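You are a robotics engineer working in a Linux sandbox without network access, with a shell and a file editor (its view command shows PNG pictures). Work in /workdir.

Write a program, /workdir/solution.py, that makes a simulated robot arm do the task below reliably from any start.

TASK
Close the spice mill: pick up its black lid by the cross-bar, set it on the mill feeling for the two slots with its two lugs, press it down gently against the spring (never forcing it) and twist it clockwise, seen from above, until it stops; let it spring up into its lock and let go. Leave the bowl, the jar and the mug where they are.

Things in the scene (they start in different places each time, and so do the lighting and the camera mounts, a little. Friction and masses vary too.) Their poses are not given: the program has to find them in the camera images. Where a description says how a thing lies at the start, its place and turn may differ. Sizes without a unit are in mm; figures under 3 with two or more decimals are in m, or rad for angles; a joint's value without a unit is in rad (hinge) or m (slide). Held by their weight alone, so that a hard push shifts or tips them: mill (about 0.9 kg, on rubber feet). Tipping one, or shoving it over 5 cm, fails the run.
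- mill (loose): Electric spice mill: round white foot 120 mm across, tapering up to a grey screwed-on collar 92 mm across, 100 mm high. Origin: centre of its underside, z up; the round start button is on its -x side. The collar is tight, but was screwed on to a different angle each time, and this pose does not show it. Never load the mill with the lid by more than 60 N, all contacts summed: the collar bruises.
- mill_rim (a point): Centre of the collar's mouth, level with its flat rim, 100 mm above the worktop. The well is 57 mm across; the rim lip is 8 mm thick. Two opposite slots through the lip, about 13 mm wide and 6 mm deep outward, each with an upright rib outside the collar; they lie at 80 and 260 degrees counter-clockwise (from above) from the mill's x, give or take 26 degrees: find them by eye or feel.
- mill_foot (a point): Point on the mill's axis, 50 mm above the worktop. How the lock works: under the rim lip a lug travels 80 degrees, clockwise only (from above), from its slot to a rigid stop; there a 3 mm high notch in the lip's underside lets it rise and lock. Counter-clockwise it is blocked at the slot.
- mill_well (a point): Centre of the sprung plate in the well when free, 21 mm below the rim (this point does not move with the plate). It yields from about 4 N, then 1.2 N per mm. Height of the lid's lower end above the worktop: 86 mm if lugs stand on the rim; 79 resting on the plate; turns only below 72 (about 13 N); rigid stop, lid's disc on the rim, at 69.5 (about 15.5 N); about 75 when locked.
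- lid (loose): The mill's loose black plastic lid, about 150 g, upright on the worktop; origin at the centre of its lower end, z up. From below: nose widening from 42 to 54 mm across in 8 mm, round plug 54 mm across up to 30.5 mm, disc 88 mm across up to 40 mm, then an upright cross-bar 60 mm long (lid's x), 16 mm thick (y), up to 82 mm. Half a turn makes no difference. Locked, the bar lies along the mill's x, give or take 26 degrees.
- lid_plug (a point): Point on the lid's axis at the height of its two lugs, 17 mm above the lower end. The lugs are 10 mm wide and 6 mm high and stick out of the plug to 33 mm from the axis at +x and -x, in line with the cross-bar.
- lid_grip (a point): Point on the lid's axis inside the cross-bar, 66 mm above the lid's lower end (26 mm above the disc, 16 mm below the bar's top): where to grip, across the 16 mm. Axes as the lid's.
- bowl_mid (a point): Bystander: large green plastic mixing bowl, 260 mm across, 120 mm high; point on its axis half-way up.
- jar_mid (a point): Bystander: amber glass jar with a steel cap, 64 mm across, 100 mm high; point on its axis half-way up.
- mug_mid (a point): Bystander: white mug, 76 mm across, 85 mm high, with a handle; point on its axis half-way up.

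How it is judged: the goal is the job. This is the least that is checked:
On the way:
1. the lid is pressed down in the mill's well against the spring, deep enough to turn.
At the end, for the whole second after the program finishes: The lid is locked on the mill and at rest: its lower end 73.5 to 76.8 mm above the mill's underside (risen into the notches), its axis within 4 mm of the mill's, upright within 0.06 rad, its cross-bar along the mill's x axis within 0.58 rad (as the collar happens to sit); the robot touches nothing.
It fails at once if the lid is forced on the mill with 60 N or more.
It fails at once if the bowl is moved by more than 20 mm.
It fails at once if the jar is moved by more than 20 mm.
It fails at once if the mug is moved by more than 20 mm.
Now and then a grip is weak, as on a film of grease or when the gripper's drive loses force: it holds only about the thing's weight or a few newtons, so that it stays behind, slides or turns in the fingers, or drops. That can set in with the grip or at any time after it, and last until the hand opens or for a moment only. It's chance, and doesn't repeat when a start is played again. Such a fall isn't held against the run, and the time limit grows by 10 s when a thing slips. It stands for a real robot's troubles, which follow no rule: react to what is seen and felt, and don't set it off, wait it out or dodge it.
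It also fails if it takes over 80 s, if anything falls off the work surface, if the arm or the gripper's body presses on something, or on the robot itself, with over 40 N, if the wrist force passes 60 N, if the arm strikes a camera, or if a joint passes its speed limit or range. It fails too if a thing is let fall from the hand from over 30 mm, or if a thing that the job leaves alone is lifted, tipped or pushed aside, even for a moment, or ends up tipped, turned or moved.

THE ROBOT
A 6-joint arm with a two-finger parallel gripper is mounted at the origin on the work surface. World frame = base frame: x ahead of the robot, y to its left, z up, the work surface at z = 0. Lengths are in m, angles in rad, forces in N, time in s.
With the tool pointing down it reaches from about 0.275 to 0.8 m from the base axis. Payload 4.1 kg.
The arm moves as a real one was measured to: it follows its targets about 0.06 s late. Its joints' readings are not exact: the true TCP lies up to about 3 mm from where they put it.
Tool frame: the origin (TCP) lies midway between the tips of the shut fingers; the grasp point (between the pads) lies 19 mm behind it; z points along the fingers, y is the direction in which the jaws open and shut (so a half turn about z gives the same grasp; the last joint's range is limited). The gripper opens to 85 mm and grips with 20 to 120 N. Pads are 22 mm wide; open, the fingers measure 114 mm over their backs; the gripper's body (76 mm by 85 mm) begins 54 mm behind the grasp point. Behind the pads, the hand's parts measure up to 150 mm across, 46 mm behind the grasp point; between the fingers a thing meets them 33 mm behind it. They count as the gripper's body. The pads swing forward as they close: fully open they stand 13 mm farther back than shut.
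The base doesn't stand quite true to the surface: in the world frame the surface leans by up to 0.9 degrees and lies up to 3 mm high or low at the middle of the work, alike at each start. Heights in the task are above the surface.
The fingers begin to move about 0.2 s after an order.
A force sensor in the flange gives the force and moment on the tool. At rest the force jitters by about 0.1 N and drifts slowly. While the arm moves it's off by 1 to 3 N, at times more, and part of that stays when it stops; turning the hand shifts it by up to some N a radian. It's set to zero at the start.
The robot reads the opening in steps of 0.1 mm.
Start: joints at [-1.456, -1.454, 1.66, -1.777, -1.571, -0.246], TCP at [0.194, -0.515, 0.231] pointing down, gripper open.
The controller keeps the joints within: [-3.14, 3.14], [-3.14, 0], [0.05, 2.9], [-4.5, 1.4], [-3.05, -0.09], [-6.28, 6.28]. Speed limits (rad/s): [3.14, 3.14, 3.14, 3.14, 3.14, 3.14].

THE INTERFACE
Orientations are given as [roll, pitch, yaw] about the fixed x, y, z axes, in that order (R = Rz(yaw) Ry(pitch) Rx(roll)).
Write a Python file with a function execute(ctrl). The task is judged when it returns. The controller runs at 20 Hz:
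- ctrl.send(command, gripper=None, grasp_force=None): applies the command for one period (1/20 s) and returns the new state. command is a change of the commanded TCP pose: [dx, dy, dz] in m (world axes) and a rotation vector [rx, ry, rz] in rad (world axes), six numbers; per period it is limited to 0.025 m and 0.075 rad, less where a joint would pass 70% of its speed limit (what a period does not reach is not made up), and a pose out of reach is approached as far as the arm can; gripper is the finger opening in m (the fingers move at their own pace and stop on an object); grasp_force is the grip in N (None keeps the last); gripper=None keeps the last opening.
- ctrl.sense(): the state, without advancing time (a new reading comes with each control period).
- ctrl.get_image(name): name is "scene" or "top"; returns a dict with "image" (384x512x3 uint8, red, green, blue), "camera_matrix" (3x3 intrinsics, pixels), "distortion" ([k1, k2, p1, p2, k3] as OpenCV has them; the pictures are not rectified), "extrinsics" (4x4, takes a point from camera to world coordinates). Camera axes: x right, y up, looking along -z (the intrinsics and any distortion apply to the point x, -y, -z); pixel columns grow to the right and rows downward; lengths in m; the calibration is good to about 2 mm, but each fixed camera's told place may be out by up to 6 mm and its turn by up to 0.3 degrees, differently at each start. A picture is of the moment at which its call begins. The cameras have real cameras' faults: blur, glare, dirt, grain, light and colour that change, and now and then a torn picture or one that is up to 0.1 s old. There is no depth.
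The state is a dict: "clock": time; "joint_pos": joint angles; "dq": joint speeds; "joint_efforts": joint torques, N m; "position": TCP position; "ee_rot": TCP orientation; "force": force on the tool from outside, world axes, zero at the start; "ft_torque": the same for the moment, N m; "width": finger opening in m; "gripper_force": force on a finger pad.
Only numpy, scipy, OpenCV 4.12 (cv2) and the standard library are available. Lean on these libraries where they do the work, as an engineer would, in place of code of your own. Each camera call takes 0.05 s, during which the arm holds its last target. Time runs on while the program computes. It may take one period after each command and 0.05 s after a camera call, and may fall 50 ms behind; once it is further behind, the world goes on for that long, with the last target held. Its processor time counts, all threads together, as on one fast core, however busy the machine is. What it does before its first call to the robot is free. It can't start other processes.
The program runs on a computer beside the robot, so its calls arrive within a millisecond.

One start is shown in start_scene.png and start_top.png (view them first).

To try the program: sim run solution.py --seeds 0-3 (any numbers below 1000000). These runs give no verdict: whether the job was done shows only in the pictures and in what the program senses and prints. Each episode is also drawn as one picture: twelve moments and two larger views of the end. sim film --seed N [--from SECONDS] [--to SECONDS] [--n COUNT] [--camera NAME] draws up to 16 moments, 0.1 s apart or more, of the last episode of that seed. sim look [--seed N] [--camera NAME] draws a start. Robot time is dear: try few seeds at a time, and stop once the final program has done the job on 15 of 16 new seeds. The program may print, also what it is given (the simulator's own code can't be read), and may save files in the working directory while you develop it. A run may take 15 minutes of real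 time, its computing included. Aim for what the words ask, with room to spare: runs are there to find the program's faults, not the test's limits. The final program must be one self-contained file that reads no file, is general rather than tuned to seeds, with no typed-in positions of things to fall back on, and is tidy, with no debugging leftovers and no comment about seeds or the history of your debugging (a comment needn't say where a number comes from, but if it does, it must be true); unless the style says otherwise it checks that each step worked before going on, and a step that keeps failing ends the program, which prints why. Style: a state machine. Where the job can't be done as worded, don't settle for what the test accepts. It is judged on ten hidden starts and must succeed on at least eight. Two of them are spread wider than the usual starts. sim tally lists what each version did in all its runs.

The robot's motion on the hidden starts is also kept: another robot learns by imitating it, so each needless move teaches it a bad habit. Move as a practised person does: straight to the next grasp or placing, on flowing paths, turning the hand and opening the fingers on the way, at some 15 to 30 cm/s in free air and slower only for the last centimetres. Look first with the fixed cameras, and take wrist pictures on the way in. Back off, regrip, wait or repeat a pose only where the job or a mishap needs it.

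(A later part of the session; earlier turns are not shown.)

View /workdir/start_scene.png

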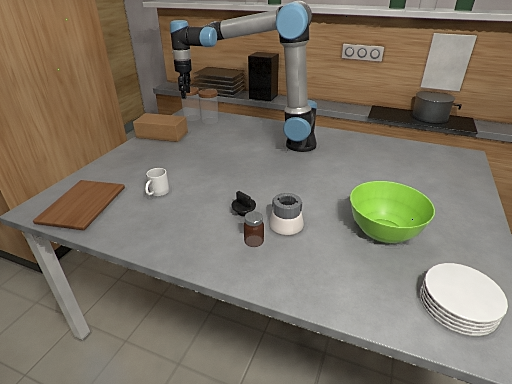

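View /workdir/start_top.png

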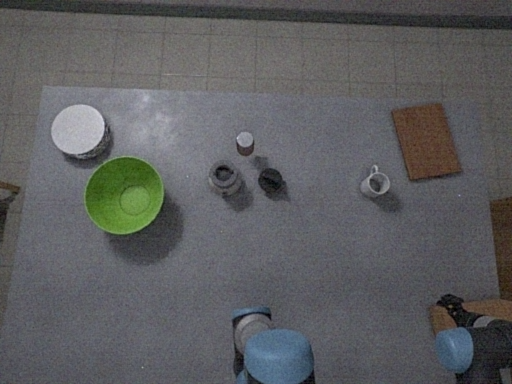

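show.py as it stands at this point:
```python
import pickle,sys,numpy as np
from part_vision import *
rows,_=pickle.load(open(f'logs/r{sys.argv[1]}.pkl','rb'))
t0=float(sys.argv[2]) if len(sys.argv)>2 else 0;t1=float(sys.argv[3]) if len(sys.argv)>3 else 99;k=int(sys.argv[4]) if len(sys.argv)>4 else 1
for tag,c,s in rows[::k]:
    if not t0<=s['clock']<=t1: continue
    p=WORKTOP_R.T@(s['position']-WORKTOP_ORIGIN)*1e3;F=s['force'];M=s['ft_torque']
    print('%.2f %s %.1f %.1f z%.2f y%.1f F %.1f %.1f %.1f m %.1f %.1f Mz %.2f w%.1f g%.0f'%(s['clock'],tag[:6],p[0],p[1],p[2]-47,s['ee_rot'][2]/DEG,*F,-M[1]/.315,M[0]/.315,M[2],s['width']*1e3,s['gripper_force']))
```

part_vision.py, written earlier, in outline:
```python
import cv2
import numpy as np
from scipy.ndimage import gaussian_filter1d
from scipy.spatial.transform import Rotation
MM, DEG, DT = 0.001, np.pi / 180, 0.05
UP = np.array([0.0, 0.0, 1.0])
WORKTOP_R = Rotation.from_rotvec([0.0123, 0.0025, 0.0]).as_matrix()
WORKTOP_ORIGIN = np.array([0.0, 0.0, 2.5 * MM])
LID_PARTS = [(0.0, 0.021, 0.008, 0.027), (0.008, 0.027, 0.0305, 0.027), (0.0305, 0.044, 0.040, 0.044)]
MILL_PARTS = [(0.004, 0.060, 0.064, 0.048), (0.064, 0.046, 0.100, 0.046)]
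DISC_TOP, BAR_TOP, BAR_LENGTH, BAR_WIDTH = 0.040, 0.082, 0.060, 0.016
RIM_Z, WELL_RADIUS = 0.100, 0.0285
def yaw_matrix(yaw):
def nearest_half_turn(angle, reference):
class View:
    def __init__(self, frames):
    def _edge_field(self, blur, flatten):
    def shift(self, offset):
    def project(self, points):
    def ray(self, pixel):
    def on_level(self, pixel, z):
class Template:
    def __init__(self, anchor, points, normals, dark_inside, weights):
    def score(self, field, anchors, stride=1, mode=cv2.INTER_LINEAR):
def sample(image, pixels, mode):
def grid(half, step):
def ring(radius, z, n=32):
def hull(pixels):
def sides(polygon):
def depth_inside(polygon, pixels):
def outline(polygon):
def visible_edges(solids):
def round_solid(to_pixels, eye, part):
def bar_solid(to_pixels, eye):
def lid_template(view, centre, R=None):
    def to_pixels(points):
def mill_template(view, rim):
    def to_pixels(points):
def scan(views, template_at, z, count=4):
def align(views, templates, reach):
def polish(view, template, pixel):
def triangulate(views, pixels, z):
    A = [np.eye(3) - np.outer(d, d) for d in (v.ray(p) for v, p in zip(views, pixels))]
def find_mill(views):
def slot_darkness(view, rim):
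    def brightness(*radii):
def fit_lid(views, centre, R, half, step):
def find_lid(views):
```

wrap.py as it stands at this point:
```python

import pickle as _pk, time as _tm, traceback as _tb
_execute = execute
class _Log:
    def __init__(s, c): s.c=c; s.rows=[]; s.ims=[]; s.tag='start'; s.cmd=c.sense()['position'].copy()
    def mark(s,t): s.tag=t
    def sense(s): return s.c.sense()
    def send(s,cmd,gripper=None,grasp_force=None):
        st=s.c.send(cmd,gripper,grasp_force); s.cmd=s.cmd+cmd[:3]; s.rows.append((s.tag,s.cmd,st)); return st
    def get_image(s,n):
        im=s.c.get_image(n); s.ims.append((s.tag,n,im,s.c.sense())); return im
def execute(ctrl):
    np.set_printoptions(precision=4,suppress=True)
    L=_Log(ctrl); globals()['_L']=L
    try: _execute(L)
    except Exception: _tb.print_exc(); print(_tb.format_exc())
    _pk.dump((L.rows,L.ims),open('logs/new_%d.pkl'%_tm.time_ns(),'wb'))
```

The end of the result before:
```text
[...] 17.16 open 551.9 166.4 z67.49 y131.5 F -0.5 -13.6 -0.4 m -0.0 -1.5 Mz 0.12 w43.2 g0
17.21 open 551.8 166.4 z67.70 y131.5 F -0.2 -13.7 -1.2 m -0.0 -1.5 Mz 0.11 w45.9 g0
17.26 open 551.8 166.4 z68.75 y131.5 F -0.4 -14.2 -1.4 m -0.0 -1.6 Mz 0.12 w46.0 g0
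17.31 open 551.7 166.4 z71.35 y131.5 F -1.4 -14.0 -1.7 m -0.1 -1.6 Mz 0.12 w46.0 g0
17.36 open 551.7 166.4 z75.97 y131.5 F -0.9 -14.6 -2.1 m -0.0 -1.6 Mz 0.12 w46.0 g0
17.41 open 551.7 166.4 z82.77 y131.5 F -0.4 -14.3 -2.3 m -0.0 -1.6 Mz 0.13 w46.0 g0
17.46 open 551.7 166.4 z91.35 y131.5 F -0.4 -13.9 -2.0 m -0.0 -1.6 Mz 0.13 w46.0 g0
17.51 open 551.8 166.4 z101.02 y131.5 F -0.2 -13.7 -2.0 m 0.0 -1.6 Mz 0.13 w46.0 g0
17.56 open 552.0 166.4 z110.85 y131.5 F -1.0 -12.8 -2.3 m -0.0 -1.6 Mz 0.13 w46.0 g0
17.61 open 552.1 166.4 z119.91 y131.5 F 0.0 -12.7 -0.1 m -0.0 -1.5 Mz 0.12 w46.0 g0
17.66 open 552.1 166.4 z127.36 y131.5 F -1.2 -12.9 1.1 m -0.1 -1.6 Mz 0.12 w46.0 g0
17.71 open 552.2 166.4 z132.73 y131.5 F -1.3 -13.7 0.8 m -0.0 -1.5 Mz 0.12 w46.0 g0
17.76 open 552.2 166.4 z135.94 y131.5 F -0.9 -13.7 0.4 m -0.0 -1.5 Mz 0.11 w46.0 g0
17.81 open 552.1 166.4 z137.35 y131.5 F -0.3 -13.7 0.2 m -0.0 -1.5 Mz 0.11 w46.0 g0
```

```bash
cd /workdir; python3 - <<'E'
s=open('wrap.py').read()
s=s.replace("    _pk.dump((L.rows,L.ims),open('logs/new_%d.pkl'%_tm.time_ns(),'wb'))","    n='logs/new_%d.pkl'%_tm.time_ns(); print('LOG',n); _pk.dump((L.rows,L.ims),open(n,'wb'))")
open('wrap.py','w').write(s)
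E
cat > go.sh <<'E'
#!/bin/bash
cd /workdir; mkdir -p logs; rm -f logs/new_*
cat part_vision.py part_control.py wrap.py > dev.py
sim run ${2:-dev.py} --seeds $1 > out.txt
awk '/^seed [0-9]+:/{s=$2;sub(":","",s)} $1=="LOG"{system("mv "$2" logs/r"s".pkl");next} {print}' out.txt
E
./go.sh 1-3; python3 show.py 1 | sed -n '/aim/,/open/p'
```

```text
seed 1: stopped at 80.00 s: out of time (80.0 s, 0.16 s of it while the program computed)
  peaks (forces smoothed over 0.04 s; joint_speed as a share of its limit): {'wrist_N': 7.68, 'joint_speed': 0.39}
  printed:
    [ 0.6235 -0.1523  0.1   ] 118.00000000000001 [0.5412 0.1555 0.04  ] 32.99999999999999 0.7622062 0.70432794 0.5583
    in hand [10.4774 14.8931 -0.    ] 0.4743389
seed 2: ran (18.69 s, 0.14 s of it while the program computed)
  peaks (forces smoothed over 0.04 s; joint_speed as a share of its limit): {'wrist_N': 18.19, 'joint_speed': 0.23}
  printed:
    [0.5555 0.2202 0.1   ] 32.0 [ 0.54   -0.0785  0.04  ] 150.0 0.7015543 0.76776576 0.5417
    in hand [3.8226 4.8238 0.    ] 0.516697
seed 3: stopped at 90.00 s: out of time (90.0 s, 0.17 s of it while the program computed)
  peaks (forces smoothed over 0.04 s; joint_speed as a share of its limit): {'wrist_N': 54.26, 'joint_speed': 0.41}
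  printed:
    [0.5393 0.0947 0.1   ] 97.0 [ 0.4845 -0.0988  0.04  ] 135.0 0.72064394 0.786531 0.5667
    in hand [16.9308  4.9804  0.    ] 0.49367613
seed 1 drawn, picture: /workdir/pics/film_21_1.png
seed 2 drawn, picture: /workdir/pics/film_21_2.png
seed 3 drawn, picture: /workdir/pics/film_21_3.png
3 run
Traceback (most recent call last):
  File "/workdir/show.py", line 3, in <module>
    rows,_=pickle.load(open(f'logs/r{sys.argv[1]}.pkl','rb'))
                       ~~~~^^^^^^^^^^^^^^^^^^^^^^^^^^^^^^^^^
FileNotFoundError: [Errno 2] No such file or directory: 'logs/r1.pkl'
```

```bash
cd /workdir; sed -i "s/s.rows.append((s.tag,s.cmd,st)); return st/s.rows.append((s.tag,s.cmd,st)); assert st['clock']<_TMAX; return st/; s/^_execute = execute/_execute = execute; _TMAX = 30/" wrap.py
python3 show.py 2 | sed -n '/aim/,/open/p'
cat > hand.py <<'E'
import pickle,sys
from part_vision import *
out=[]
for sd in sys.argv[1:]:
    rows,ims=pickle.load(open(f'logs/r{sd}.pkl','rb'))
    V=[View([i[2] for i in ims[:8] if i[1]==n]) for n in('top','scene')]
    rim,miss,_,_=find_mill(V)
    for fr in ([i for i in ims if i[0]=='aim'][:3],ims[-3:]):
        v=View([i[2] for i in fr]);v.shift(miss[1])
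        c=WORKTOP_R.T@(fr[0][3]['position']-WORKTOP_ORIGIN)+UP*(.04-.047)
        t=lid_template(v,c);(p,),sc=align([v],[t],5);p=polish(v,t,p)
        u=np.round(v.project(rim+UP*.03));im=cv2.getRectSubPix(v.grey,(81,81),tuple(u));im=((im/np.percentile(im,99.5)).clip(0,1)**.6*255).astype('u1')
        im=cv2.cvtColor(cv2.resize(im,None,fx=6,fy=6,interpolation=cv2.INTER_CUBIC),cv2.COLOR_GRAY2BGR)
        for q in t.offsets+p: cv2.circle(im,tuple(map(int,((q-u+40)*6+2.5).round())),1,(0,0,255),-1)
        out.append(im)
while len(out)%4: out.append(out[0]*0)
cv2.imwrite('pics/hand.png',np.vstack([np.hstack(out[i:i+4]) for i in range(0,len(out),4)]))
E
python3 hand.py 0 2;  sim film --seed 3 --from 3 --to 10 --n 16
```

View /workdir/pics/hand.png

View /workdir/pics/film_21_3.png

```text
6.29 aim 555.3 220.3 z111.70 y38.0 F -0.8 1.8 -1.8 m 0.0 -0.0 Mz 0.00 w15.4 g49
6.49 aim 555.3 220.2 z111.81 y38.0 F -0.9 1.6 -1.8 m 0.0 -0.1 Mz 0.00 w15.4 g49
6.54 enter 555.3 220.2 z111.81 y38.0 F -0.6 1.6 -1.9 m 0.1 -0.1 Mz 0.00 w15.4 g49
6.59 enter 555.3 220.0 z111.82 y38.0 F -0.8 2.0 -2.0 m 0.1 0.0 Mz -0.00 w15.4 g49
6.64 enter 554.9 219.5 z111.79 y38.0 F -1.2 2.4 -1.9 m 0.2 0.0 Mz 0.00 w15.4 g49
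6.69 enter 554.0 218.6 z111.53 y38.0 F -0.8 2.2 -2.2 m 0.1 0.0 Mz -0.00 w15.4 g49
6.74 enter 553.2 217.3 z110.74 y38.0 F -0.0 2.4 -1.3 m 0.0 -0.1 Mz 0.01 w15.4 g49
6.79 enter 552.3 216.3 z108.93 y38.0 F -0.6 2.4 -1.4 m -0.1 -0.2 Mz 0.00 w15.4 g49
6.84 enter 551.8 215.6 z106.30 y38.0 F -0.7 2.1 -1.2 m -0.1 -0.2 Mz 0.00 w15.4 g49
6.89 enter 551.6 215.4 z103.52 y38.0 F -0.8 2.2 -1.2 m -0.0 -0.2 Mz 0.01 w15.4 g49
6.94 enter 551.5 215.3 z101.35 y38.0 F -1.0 2.7 -2.0 m 0.1 -0.1 Mz 0.00 w15.4 g49
6.99 enter 551.4 215.3 z100.10 y38.0 F -1.3 2.0 -1.8 m 0.0 -0.1 Mz -0.00 w15.4 g49
7.04 enter 551.5 215.3 z99.64 y38.0 F -1.3 2.2 -1.2 m 0.1 -0.1 Mz -0.00 w15.4 g49
7.09 enter 551.5 215.4 z99.08 y38.0 F -1.4 2.0 -1.5 m 0.1 -0.1 Mz -0.01 w15.4 g49
7.14 enter 551.5 215.4 z98.33 y38.0 F -0.6 2.5 -1.1 m 0.0 -0.1 Mz 0.00 w15.4 g49
7.19 enter 551.5 215.4 z97.53 y38.0 F -1.3 2.4 -1.2 m 0.1 -0.1 Mz -0.00 w15.4 g49
7.24 enter 551.5 215.4 z96.72 y38.0 F -1.7 2.1 -1.3 m 0.1 -0.1 Mz -0.00 w15.4 g49
7.29 enter 551.5 215.4 z95.91 y38.0 F -1.8 2.0 -1.2 m 0.1 -0.1 Mz -0.01 w15.4 g49
7.34 enter 551.5 215.4 z95.12 y38.0 F -2.2 2.7 -1.9 m 0.1 -0.1 Mz 0.00 w15.4 g49
7.39 enter 551.5 215.4 z94.32 y38.0 F -1.5 2.8 -1.8 m 0.1 -0.1 Mz 0.01 w15.4 g49
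7.44 enter 551.5 215.4 z93.52 y38.0 F -1.2 2.2 -1.5 m 0.0 -0.1 Mz 0.00 w15.4 g49
7.49 enter 551.5 215.4 z92.73 y38.0 F -1.1 3.3 -0.6 m 0.3 0.5 Mz -0.00 w15.4 g49
7.54 enter 551.6 215.5 z92.08 y38.0 F -0.8 3.8 -1.2 m 0.8 1.5 Mz -0.00 w15.4 g49
7.59 enter 551.6 215.6 z91.34 y38.0 F -0.2 4.3 -0.4 m 1.0 2.0 Mz -0.01 w15.4 g49
7.64 enter 551.7 215.7 z90.59 y38.0 F -0.2 4.2 -1.0 m 1.1 1.9 Mz -0.01 w15.4 g49
7.69 enter 551.7 215.7 z89.87 y38.0 F -0.7 3.8 -1.4 m 0.9 1.6 Mz -0.00 w15.4 g49
7.74 enter 551.7 215.8 z89.09 y38.0 F -0.4 3.6 -1.4 m 0.8 1.4 Mz -0.00 w15.4 g49
7.79 enter 551.8 215.8 z88.28 y38.0 F -0.8 4.1 -1.5 m 0.7 1.2 Mz -0.00 w15.4 g49
7.84 land 551.7 215.8 z87.53 y38.0 F -1.1 3.1 -2.0 m 0.7 1.1 Mz -0.01 w15.4 g49
7.89 land 551.7 215.9 z87.19 y38.0 F -0.7 3.0 -1.5 m 0.6 1.0 Mz -0.00 w15.4 g49
7.94 land 551.8 215.9 z87.03 y38.0 F -0.7 2.9 -1.4 m 0.5 0.8 Mz -0.01 w15.4 g49
7.99 land 551.8 215.9 z86.87 y38.0 F -1.0 2.9 -1.4 m 0.5 0.7 Mz -0.02 w15.4 g49
8.04 land 551.8 215.9 z86.74 y38.0 F -0.6 3.1 -1.3 m 0.4 0.6 Mz 0.00 w15.4 g49
8.09 land 551.8 215.9 z86.58 y38.0 F -0.9 3.1 -0.8 m 0.4 0.6 Mz 0.00 w15.4 g49
8.14 land 551.8 215.9 z86.43 y38.0 F -0.9 3.1 -0.9 m 0.4 0.6 Mz -0.01 w15.4 g49
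8.19 land 551.8 215.9 z86.30 y38.0 F -0.6 2.9 -0.8 m 0.3 0.5 Mz 0.01 w15.4 g49
8.24 land 551.8 215.9 z86.17 y38.0 F -1.2 3.1 -0.4 m 0.3 0.5 Mz -0.01 w15.4 g49
8.29 land 551.8 215.9 z86.06 y38.0 F -1.1 3.2 -0.1 m 0.2 0.5 Mz -0.01 w15.4 g49
8.34 land 551.9 215.9 z85.95 y38.0 F -1.2 2.9 0.4 m 0.1 0.4 Mz -0.00 w15.4 g49
8.39 seek 551.9 215.9 z85.84 y37.9 F -0.5 2.7 0.4 m 0.3 0.2 Mz 0.00 w15.4 g49
8.44 seek 551.9 215.9 z85.78 y37.5 F 0.5 2.0 0.1 m 0.7 0.0 Mz 0.03 w15.4 g49
8.49 seek 551.9 215.9 z85.71 y37.1 F 0.2 1.8 -1.3 m 0.5 0.3 Mz 0.01 w15.4 g49
8.54 seek 551.8 215.9 z85.55 y36.6 F -0.3 2.9 -1.8 m 0.6 0.6 Mz -0.00 w15.4 g49
8.59 seek 551.8 215.9 z85.42 y36.1 F -0.1 2.5 -2.4 m 0.8 0.5 Mz 0.02 w15.4 g49
8.64 seek 551.9 215.9 z85.30 y35.6 F 0.1 1.9 -1.5 m 0.8 0.5 Mz -0.00 w15.4 g49
8.69 seek 551.9 215.9 z85.16 y35.1 F -0.3 2.4 -1.8 m 0.9 0.4 Mz -0.00 w15.4 g49
8.74 seek 551.9 215.9 z85.05 y34.6 F 0.2 2.8 -2.1 m 0.7 0.5 Mz 0.02 w15.4 g49
8.79 seek 551.9 216.0 z84.92 y34.1 F -0.3 2.6 -1.1 m 0.4 0.9 Mz 0.02 w15.4 g49
8.84 seek 551.8 216.0 z84.78 y33.6 F -1.1 3.3 -0.6 m 0.0 1.2 Mz 0.04 w15.4 g49
8.89 seek 551.8 216.1 z84.68 y33.1 F -1.1 3.9 -0.7 m -0.2 1.5 Mz 0.10 w15.4 g49
8.94 seek 551.8 216.1 z84.61 y32.7 F -1.2 3.7 -0.7 m -0.4 1.3 Mz 0.15 w15.4 g49
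8.99 seek 551.8 216.2 z84.56 y32.6 F -1.5 3.6 -0.2 m -0.4 1.1 Mz 0.12 w15.4 g49
9.04 seek 551.8 216.2 z84.47 y32.9 F -1.2 3.1 -0.9 m -0.2 0.9 Mz 0.08 w15.4 g49
9.09 seek 551.8 216.2 z84.37 y33.0 F -1.3 3.2 -0.8 m -0.1 0.9 Mz 0.08 w15.4 g49
9.14 seek 551.8 216.2 z84.30 y33.0 F -1.1 2.8 -0.8 m -0.2 0.8 Mz 0.11 w15.4 g49
9.19 seek 551.8 216.2 z84.22 y32.8 F -1.2 2.9 -0.5 m -0.2 0.8 Mz 0.12 w15.4 g49
9.24 seek 551.8 216.2 z84.14 y32.9 F -1.3 2.9 -0.8 m -0.2 0.8 Mz 0.10 w15.4 g49
9.29 seek 551.8 216.2 z84.05 y33.0 F -1.2 2.7 -0.8 m -0.1 0.7 Mz 0.10 w15.4 g49
9.34 seek 551.8 216.2 z83.95 y33.0 F -1.2 2.9 -0.5 m -0.1 0.7 Mz 0.09 w15.4 g49
9.39 seek 551.8 216.3 z83.87 y33.0 F -1.2 2.8 -0.4 m -0.1 0.7 Mz 0.11 w15.4 g49
9.44 seek 551.8 216.3 z83.79 y32.9 F -1.3 2.7 -0.2 m -0.1 0.7 Mz 0.11 w15.4 g49
9.49 seek 551.8 216.3 z83.72 y33.0 F -1.5 2.6 -0.4 m -0.1 0.7 Mz 0.10 w15.4 g49
9.54 seek 551.8 216.3 z83.64 y33.0 F -1.5 2.4 -0.6 m -0.1 0.7 Mz 0.09 w15.4 g49
9.59 seek 551.8 216.3 z83.57 y33.0 F -1.7 2.5 -0.2 m -0.1 0.6 Mz 0.10 w15.4 g49
9.64 seek 551.8 216.3 z83.48 y33.0 F -1.3 2.5 0.3 m -0.1 0.6 Mz 0.12 w15.4 g49
9.69 press 551.8 216.3 z83.33 y33.0 F -1.5 2.5 0.1 m -0.3 0.6 Mz 0.11 w15.4 g49
9.74 press 551.8 216.3 z82.73 y33.1 F -0.9 2.7 -0.7 m -0.2 0.6 Mz 0.09 w15.4 g49
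9.79 press 551.8 216.3 z81.92 y33.3 F -1.5 2.8 -0.7 m -0.0 0.6 Mz 0.07 w15.4 g49
9.84 press 551.8 216.3 z81.08 y33.5 F -1.2 3.0 -1.0 m 0.0 0.7 Mz 0.06 w15.4 g49
9.89 press 551.8 216.3 z80.26 y33.6 F -1.2 2.9 -1.7 m 0.0 0.7 Mz 0.04 w15.4 g49
9.94 press 551.8 216.3 z79.45 y33.6 F -1.7 2.4 0.0 m -0.2 0.7 Mz 0.04 w15.4 g49
9.99 press 551.9 216.3 z78.83 y33.6 F -2.6 2.7 3.6 m -1.4 0.5 Mz 0.04 w15.4 g50
10.04 press 551.9 216.3 z78.14 y33.6 F -3.0 3.0 4.6 m -1.6 0.3 Mz 0.04 w15.4 g50
10.09 press 551.9 216.3 z77.43 y33.6 F -2.4 2.2 4.8 m -1.7 0.2 Mz 0.04 w15.4 g50
10.14 press 551.9 216.3 z76.70 y33.6 F -2.6 2.3 5.2 m -1.7 0.1 Mz 0.03 w15.4 g50
10.19 press 551.8 216.3 z75.97 y33.6 F -2.9 1.7 6.3 m -1.7 0.0 Mz 0.03 w15.4 g50
10.24 press 551.8 216.3 z75.24 y33.6 F -2.9 1.4 7.3 m -1.7 -0.1 Mz 0.03 w15.4 g50
10.29 press 551.8 216.3 z74.53 y33.6 F -2.6 1.7 7.7 m -1.7 -0.1 Mz 0.03 w15.4 g50
10.34 press 551.8 216.3 z73.80 y33.6 F -2.7 2.1 9.1 m -1.7 -0.2 Mz 0.02 w15.4 g51
10.39 press 551.8 216.3 z73.16 y33.6 F -2.6 2.1 9.5 m -1.4 -0.1 Mz 0.02 w15.4 g51
10.44 press 551.8 216.3 z72.90 y33.6 F -2.1 1.8 9.9 m -1.4 -0.1 Mz 0.02 w15.4 g51
10.49 press 551.8 216.3 z72.78 y33.6 F -2.6 1.6 9.8 m -1.4 -0.2 Mz 0.01 w15.4 g51
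10.54 press 551.7 216.3 z72.67 y33.6 F -2.3 1.8 10.0 m -1.2 -0.2 Mz 0.01 w15.4 g51
10.59 press 551.7 216.3 z72.56 y33.6 F -2.1 1.7 10.3 m -1.1 -0.2 Mz 0.03 w15.4 g51
10.64 press 551.7 216.3 z72.43 y33.6 F -1.8 1.9 10.3 m -1.0 -0.1 Mz 0.02 w15.4 g51
10.69 press 551.7 216.3 z72.31 y33.6 F -1.4 2.2 10.8 m -0.9 -0.1 Mz 0.02 w15.4 g51
10.74 press 551.7 216.3 z72.17 y33.6 F -1.6 2.2 10.5 m -0.9 -0.1 Mz 0.02 w15.4 g51
10.79 press 551.7 216.3 z72.04 y33.6 F -1.7 1.9 10.9 m -0.9 -0.1 Mz 0.01 w15.4 g51
10.84 press 551.7 216.3 z71.90 y33.6 F -1.7 1.6 11.0 m -0.9 -0.2 Mz 0.01 w15.4 g51
10.89 press 551.7 216.3 z71.77 y33.6 F -1.6 1.6 11.3 m -0.9 -0.2 Mz 0.02 w15.4 g51
10.94 press 551.7 216.3 z71.64 y33.6 F -1.6 1.6 11.2 m -0.9 -0.1 Mz 0.02 w15.4 g51
10.99 press 551.7 216.3 z71.51 y33.6 F -1.2 1.4 11.4 m -0.9 -0.1 Mz 0.03 w15.4 g51
11.04 press 551.7 216.3 z71.37 y33.6 F -1.5 1.6 11.7 m -0.9 -0.1 Mz 0.02 w15.4 g51
11.09 press 551.7 216.3 z71.23 y33.6 F -1.5 1.6 11.8 m -0.9 -0.2 Mz 0.02 w15.4 g51
11.14 press 551.7 216.3 z71.10 y33.6 F -1.5 1.7 11.8 m -0.9 -0.2 Mz 0.02 w15.4 g51
11.19 press 551.7 216.3 z70.96 y33.6 F -1.5 1.6 12.4 m -0.9 -0.2 Mz 0.02 w15.4 g51
11.24 press 551.7 216.3 z70.82 y33.6 F -1.7 1.7 12.6 m -0.9 -0.2 Mz 0.02 w15.4 g51
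11.29 press 551.7 216.3 z70.69 y33.6 F -1.6 2.0 12.9 m -0.9 -0.2 Mz 0.01 w15.4 g51
11.34 press 551.7 216.3 z70.56 y33.6 F -1.7 1.7 12.8 m -0.9 -0.2 Mz 0.02 w15.4 g51
11.39 press 551.7 216.3 z70.42 y33.6 F -1.9 1.5 13.1 m -0.9 -0.2 Mz 0.01 w15.4 g51
11.44 press 551.6 216.3 z70.29 y33.6 F -1.8 1.4 13.2 m -0.9 -0.2 Mz 0.01 w15.4 g51
11.49 press 551.7 216.3 z70.16 y33.6 F -1.9 1.5 13.2 m -0.9 -0.2 Mz 0.01 w15.4 g51
11.54 press 551.6 216.3 z70.02 y33.6 F -1.7 1.5 13.6 m -0.9 -0.2 Mz 0.01 w15.4 g51
11.59 press 551.6 216.3 z69.88 y33.6 F -1.7 1.8 13.4 m -0.9 -0.2 Mz 0.01 w15.4 g51
11.64 press 551.6 216.3 z69.77 y33.6 F -2.0 2.0 15.1 m -1.2 -0.1 Mz 0.02 w15.4 g52
11.69 press 551.7 216.3 z69.72 y33.6 F -2.5 1.2 16.9 m -1.9 -0.3 Mz 0.03 w15.4 g52
11.74 press 551.7 216.3 z69.69 y33.6 F -2.8 1.3 18.6 m -2.3 -0.4 Mz 0.03 w15.4 g52
11.79 back 551.7 216.3 z69.71 y33.6 F -1.9 1.5 17.9 m -1.7 -0.4 Mz 0.02 w15.4 g52
11.84 back 551.5 216.3 z69.84 y33.6 F -0.5 1.8 13.4 m -0.1 -0.1 Mz 0.02 w15.4 g51
11.89 back 551.5 216.3 z70.04 y33.6 F 0.0 1.9 12.9 m 0.6 -0.0 Mz 0.02 w15.4 g51
11.94 twist 551.5 216.3 z70.32 y33.5 F 0.2 1.8 13.2 m 0.5 -0.0 Mz 0.06 w15.4 g51
11.99 twist 551.5 216.3 z70.41 y33.1 F 0.2 2.1 13.4 m 0.7 -0.1 Mz 0.06 w15.4 g51
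12.04 twist 551.5 216.3 z70.41 y32.5 F 0.7 1.9 12.6 m 0.9 -0.0 Mz 0.06 w15.4 g51
12.09 twist 551.5 216.3 z70.41 y31.9 F 0.3 2.1 12.4 m 0.9 -0.1 Mz 0.05 w15.4 g51
12.14 twist 551.5 216.3 z70.40 y31.3 F 0.4 2.5 12.0 m 0.9 -0.1 Mz 0.06 w15.4 g51
12.19 twist 551.5 216.3 z70.39 y30.5 F 0.9 1.8 13.0 m 0.9 -0.1 Mz 0.07 w15.4 g51
12.24 twist 551.5 216.3 z70.40 y28.8 F 0.9 1.7 11.9 m 0.9 -0.2 Mz 0.06 w15.4 g51
12.29 twist 551.5 216.2 z70.38 y26.9 F 0.5 1.4 12.8 m 0.6 -0.3 Mz 0.06 w15.4 g51
12.34 twist 551.5 216.2 z70.37 y24.9 F 0.2 1.4 13.1 m 0.2 -0.4 Mz 0.05 w15.4 g51
12.39 twist 551.5 216.2 z70.34 y22.9 F -0.3 1.6 12.9 m 0.2 -0.5 Mz 0.04 w15.4 g51
12.44 twist 551.5 216.2 z70.35 y20.9 F 1.0 1.5 12.9 m 0.5 -0.5 Mz 0.07 w15.4 g51
12.49 twist 551.6 216.2 z70.38 y18.9 F 1.1 0.4 12.2 m 0.9 -0.5 Mz 0.07 w15.4 g51
12.54 twist 551.6 216.2 z70.39 y16.9 F 0.9 1.1 12.3 m 1.1 -0.6 Mz 0.05 w15.4 g51
12.59 twist 551.6 216.2 z70.40 y14.9 F 0.7 0.5 11.8 m 1.1 -0.5 Mz 0.05 w15.4 g51
12.64 twist 551.6 216.2 z70.40 y12.9 F 0.4 0.9 13.7 m 0.9 -0.6 Mz 0.05 w15.4 g51
12.69 twist 551.6 216.2 z70.39 y10.9 F 0.7 0.5 13.4 m 0.7 -0.7 Mz 0.06 w15.4 g51
12.74 twist 551.6 216.1 z70.37 y8.9 F 0.9 1.4 13.1 m 0.5 -0.8 Mz 0.04 w15.4 g51
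12.79 twist 551.6 216.1 z70.37 y6.9 F 0.9 1.3 13.0 m 0.7 -0.9 Mz 0.06 w15.4 g51
12.84 twist 551.7 216.1 z70.38 y4.9 F 1.3 1.8 13.3 m 1.0 -1.0 Mz 0.06 w15.4 g51
12.89 twist 551.7 216.1 z70.40 y2.9 F 1.2 1.5 12.1 m 1.2 -1.0 Mz 0.06 w15.4 g51
12.94 twist 551.8 216.0 z70.41 y0.9 F 1.6 0.6 12.9 m 1.3 -1.1 Mz 0.06 w15.4 g51
12.99 twist 551.8 216.0 z70.40 y-1.1 F 1.6 0.3 13.1 m 1.1 -1.2 Mz 0.06 w15.4 g51
13.04 twist 551.8 216.0 z70.39 y-3.1 F 1.3 0.6 12.6 m 0.8 -1.1 Mz 0.07 w15.4 g51
13.09 twist 551.8 215.9 z70.38 y-5.1 F 0.9 0.4 12.9 m 0.4 -1.1 Mz 0.04 w15.4 g51
13.14 twist 551.8 215.9 z70.35 y-7.1 F 0.9 0.3 13.4 m 0.5 -1.2 Mz 0.06 w15.4 g51
13.19 twist 551.8 215.9 z70.36 y-9.1 F 1.3 -0.8 12.1 m 0.7 -1.4 Mz 0.05 w15.4 g51
13.24 twist 551.9 215.8 z70.38 y-11.1 F 1.7 -0.1 12.4 m 0.9 -1.5 Mz 0.06 w15.4 g51
13.29 twist 551.9 215.8 z70.38 y-13.1 F 2.0 0.5 12.8 m 0.9 -1.6 Mz 0.05 w15.4 g51
13.34 twist 551.9 215.7 z70.38 y-15.1 F 1.6 -0.5 11.9 m 0.8 -1.6 Mz 0.05 w15.4 g51
13.39 twist 551.9 215.7 z70.37 y-17.1 F 1.5 -0.4 12.2 m 0.6 -1.5 Mz 0.05 w15.4 g51
13.44 twist 551.9 215.6 z70.36 y-19.1 F 0.6 -0.2 12.4 m 0.2 -1.6 Mz 0.05 w15.4 g51
13.49 twist 551.9 215.5 z70.33 y-21.1 F 0.6 -0.1 12.8 m 0.0 -1.6 Mz 0.05 w15.4 g51
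13.54 twist 551.9 215.5 z70.33 y-23.1 F 0.2 -0.2 12.5 m 0.2 -1.6 Mz 0.05 w15.4 g51
13.59 twist 551.9 215.4 z70.33 y-25.1 F 0.3 -1.7 12.0 m 0.4 -1.8 Mz 0.06 w15.4 g51
13.64 twist 552.0 215.4 z70.35 y-27.1 F 1.9 -1.1 13.2 m 0.4 -1.9 Mz 0.07 w15.4 g51
13.69 twist 552.0 215.3 z70.35 y-29.1 F 1.5 -1.3 12.5 m 0.4 -1.8 Mz 0.07 w15.4 g51
13.74 twist 552.0 215.2 z70.34 y-31.1 F 0.8 -1.9 11.8 m 0.2 -1.7 Mz 0.06 w15.4 g51
13.79 twist 552.0 215.2 z70.33 y-33.1 F 0.7 -1.6 12.8 m -0.1 -1.6 Mz 0.07 w15.4 g51
13.84 twist 551.9 215.2 z70.31 y-34.9 F 0.7 -1.7 12.6 m -0.3 -1.5 Mz 0.06 w15.4 g51
13.89 twist 551.9 215.1 z70.31 y-35.8 F 0.3 -0.8 13.0 m -0.2 -1.5 Mz 0.05 w15.4 g51
13.94 twist 551.9 215.1 z70.32 y-36.5 F 0.7 -0.7 12.5 m -0.2 -1.4 Mz 0.05 w15.4 g51
13.99 twist 551.9 215.0 z70.31 y-37.1 F 0.2 -0.7 12.4 m -0.1 -1.4 Mz 0.05 w15.4 g51
14.04 twist 551.9 215.0 z70.32 y-37.7 F 0.3 -0.6 12.5 m -0.1 -1.4 Mz 0.06 w15.4 g51
14.09 twist 551.9 215.0 z70.31 y-38.3 F 1.2 -1.0 12.9 m -0.2 -1.4 Mz 0.06 w15.4 g51
14.14 twist 551.9 214.9 z70.31 y-38.9 F 1.1 -0.5 13.3 m -0.2 -1.4 Mz 0.06 w15.4 g51
14.19 twist 551.9 214.9 z70.32 y-39.5 F 0.6 -0.9 13.2 m -0.1 -1.3 Mz 0.06 w15.4 g51
14.24 twist 551.9 214.9 z70.32 y-40.1 F 0.4 -0.6 12.4 m -0.1 -1.3 Mz 0.05 w15.4 g51
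14.29 twist 551.9 214.8 z70.32 y-40.7 F 0.5 -0.4 12.1 m -0.1 -1.2 Mz 0.05 w15.4 g51
14.34 twist 551.9 214.8 z70.32 y-41.3 F 0.8 -0.1 12.0 m -0.1 -1.2 Mz 0.05 w15.4 g51
14.39 twist 551.9 214.8 z70.32 y-41.9 F 0.7 -0.9 12.9 m -0.2 -1.2 Mz 0.05 w15.4 g51
14.44 twist 551.9 214.8 z70.32 y-42.5 F 0.6 -0.7 13.1 m -0.1 -1.1 Mz 0.05 w15.4 g51
14.49 twist 551.9 214.7 z70.32 y-43.1 F 1.1 -0.8 12.8 m -0.1 -1.1 Mz 0.05 w15.4 g51
14.54 twist 551.9 214.7 z70.31 y-43.7 F -0.1 -0.8 12.4 m -0.2 -1.0 Mz 0.05 w15.4 g51
14.59 twist 551.9 214.7 z70.31 y-44.3 F 0.4 0.3 13.3 m -0.1 -1.0 Mz 0.03 w15.4 g51
14.64 twist 551.9 214.7 z70.32 y-44.9 F 0.5 -0.2 13.0 m -0.4 -1.2 Mz 0.09 w15.4 g51
14.69 twist 551.8 214.6 z70.30 y-45.5 F -0.3 -1.5 13.1 m -1.2 -1.6 Mz 0.14 w15.4 g51
14.74 twist 551.7 214.6 z70.26 y-46.1 F -1.7 -2.0 13.7 m -2.2 -2.2 Mz 0.19 w15.4 g51
14.79 twist 551.6 214.5 z70.23 y-46.7 F -3.2 -2.7 14.0 m -2.9 -2.6 Mz 0.28 w15.4 g52
14.84 twist 551.5 214.4 z70.24 y-47.3 F -2.2 -2.4 13.5 m -2.4 -2.3 Mz 0.53 w15.4 g52
14.89 rise 551.4 214.4 z70.27 y-47.7 F -0.4 -0.8 12.8 m -1.0 -1.1 Mz 0.49 w15.4 g51
14.94 rise 551.4 214.3 z70.29 y-47.6 F 0.4 -0.7 12.2 m -0.3 -0.6 Mz 0.40 w15.4 g51
14.99 rise 551.4 214.3 z70.29 y-47.4 F 0.2 -0.1 12.5 m -0.1 -0.5 Mz 0.22 w15.4 g51
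15.04 rise 551.4 214.3 z70.33 y-47.1 F 0.5 0.1 11.7 m 0.2 -0.3 Mz 0.13 w15.4 g51
15.09 rise 551.3 214.3 z70.45 y-47.1 F 0.5 0.8 9.9 m 0.7 -0.2 Mz 0.13 w15.4 g51
15.14 rise 551.3 214.3 z70.69 y-47.1 F 1.1 0.6 9.8 m 0.7 -0.2 Mz 0.13 w15.4 g51
15.19 rise 551.3 214.3 z70.95 y-47.1 F 0.9 0.5 9.2 m 0.8 -0.2 Mz 0.13 w15.4 g51
15.24 rise 551.3 214.3 z71.23 y-47.1 F 1.2 0.5 9.0 m 1.0 -0.1 Mz 0.14 w15.4 g51
15.29 rise 551.3 214.3 z71.51 y-47.1 F 1.4 0.4 8.7 m 1.1 -0.1 Mz 0.14 w15.4 g51
15.34 rise 551.3 214.3 z71.78 y-47.1 F 1.7 0.7 8.4 m 1.1 -0.1 Mz 0.14 w15.4 g51
15.39 rise 551.3 214.3 z72.05 y-47.1 F 1.8 0.5 8.2 m 1.1 -0.0 Mz 0.14 w15.4 g51
15.44 rise 551.3 214.3 z72.32 y-47.1 F 2.0 0.7 8.0 m 1.1 -0.0 Mz 0.14 w15.4 g51
15.49 rise 551.3 214.3 z72.59 y-47.1 F 1.7 0.8 8.2 m 1.1 -0.0 Mz 0.14 w15.4 g50
15.54 rise 551.3 214.3 z72.87 y-47.1 F 1.4 0.8 7.3 m 1.2 -0.0 Mz 0.14 w15.4 g50
15.59 rise 551.3 214.3 z73.14 y-47.1 F 1.4 0.8 7.2 m 1.1 0.0 Mz 0.14 w15.4 g50
15.64 rise 551.3 214.3 z73.40 y-47.1 F 1.5 0.7 6.8 m 1.2 0.0 Mz 0.13 w15.4 g50
15.69 rise 551.3 214.3 z73.67 y-47.1 F 1.7 0.7 6.3 m 1.2 0.0 Mz 0.15 w15.4 g50
15.74 rise 551.3 214.3 z73.95 y-47.1 F 1.6 0.6 5.9 m 1.2 0.1 Mz 0.14 w15.4 g50
15.79 rise 551.3 214.3 z74.22 y-47.1 F 1.2 0.7 5.6 m 1.2 0.1 Mz 0.15 w15.4 g50
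15.84 rise 551.3 214.3 z74.48 y-47.1 F 1.3 0.8 5.2 m 1.2 0.0 Mz 0.15 w15.4 g50
15.89 rise 551.4 214.3 z74.76 y-47.1 F 1.5 1.0 5.0 m 1.1 0.0 Mz 0.14 w15.4 g50
15.94 rise 551.4 214.3 z75.03 y-47.1 F 1.6 1.1 4.8 m 1.1 0.0 Mz 0.14 w15.4 g50
15.99 rise 551.4 214.3 z75.29 y-47.1 F 1.3 0.6 4.6 m 1.1 0.0 Mz 0.15 w15.4 g50
16.04 rise 551.3 214.3 z75.47 y-47.1 F 2.5 0.7 0.3 m 2.2 0.2 Mz 0.11 w15.4 g49
16.09 rise 551.2 214.3 z75.54 y-47.1 F 2.4 1.1 -2.0 m 2.2 0.1 Mz 0.05 w15.4 g49
16.14 open 551.2 214.2 z75.59 y-47.1 F 2.3 0.9 -3.4 m 2.2 0.1 Mz 0.03 w15.4 g49
picture: /workdir/pics/part_0_3.png
```

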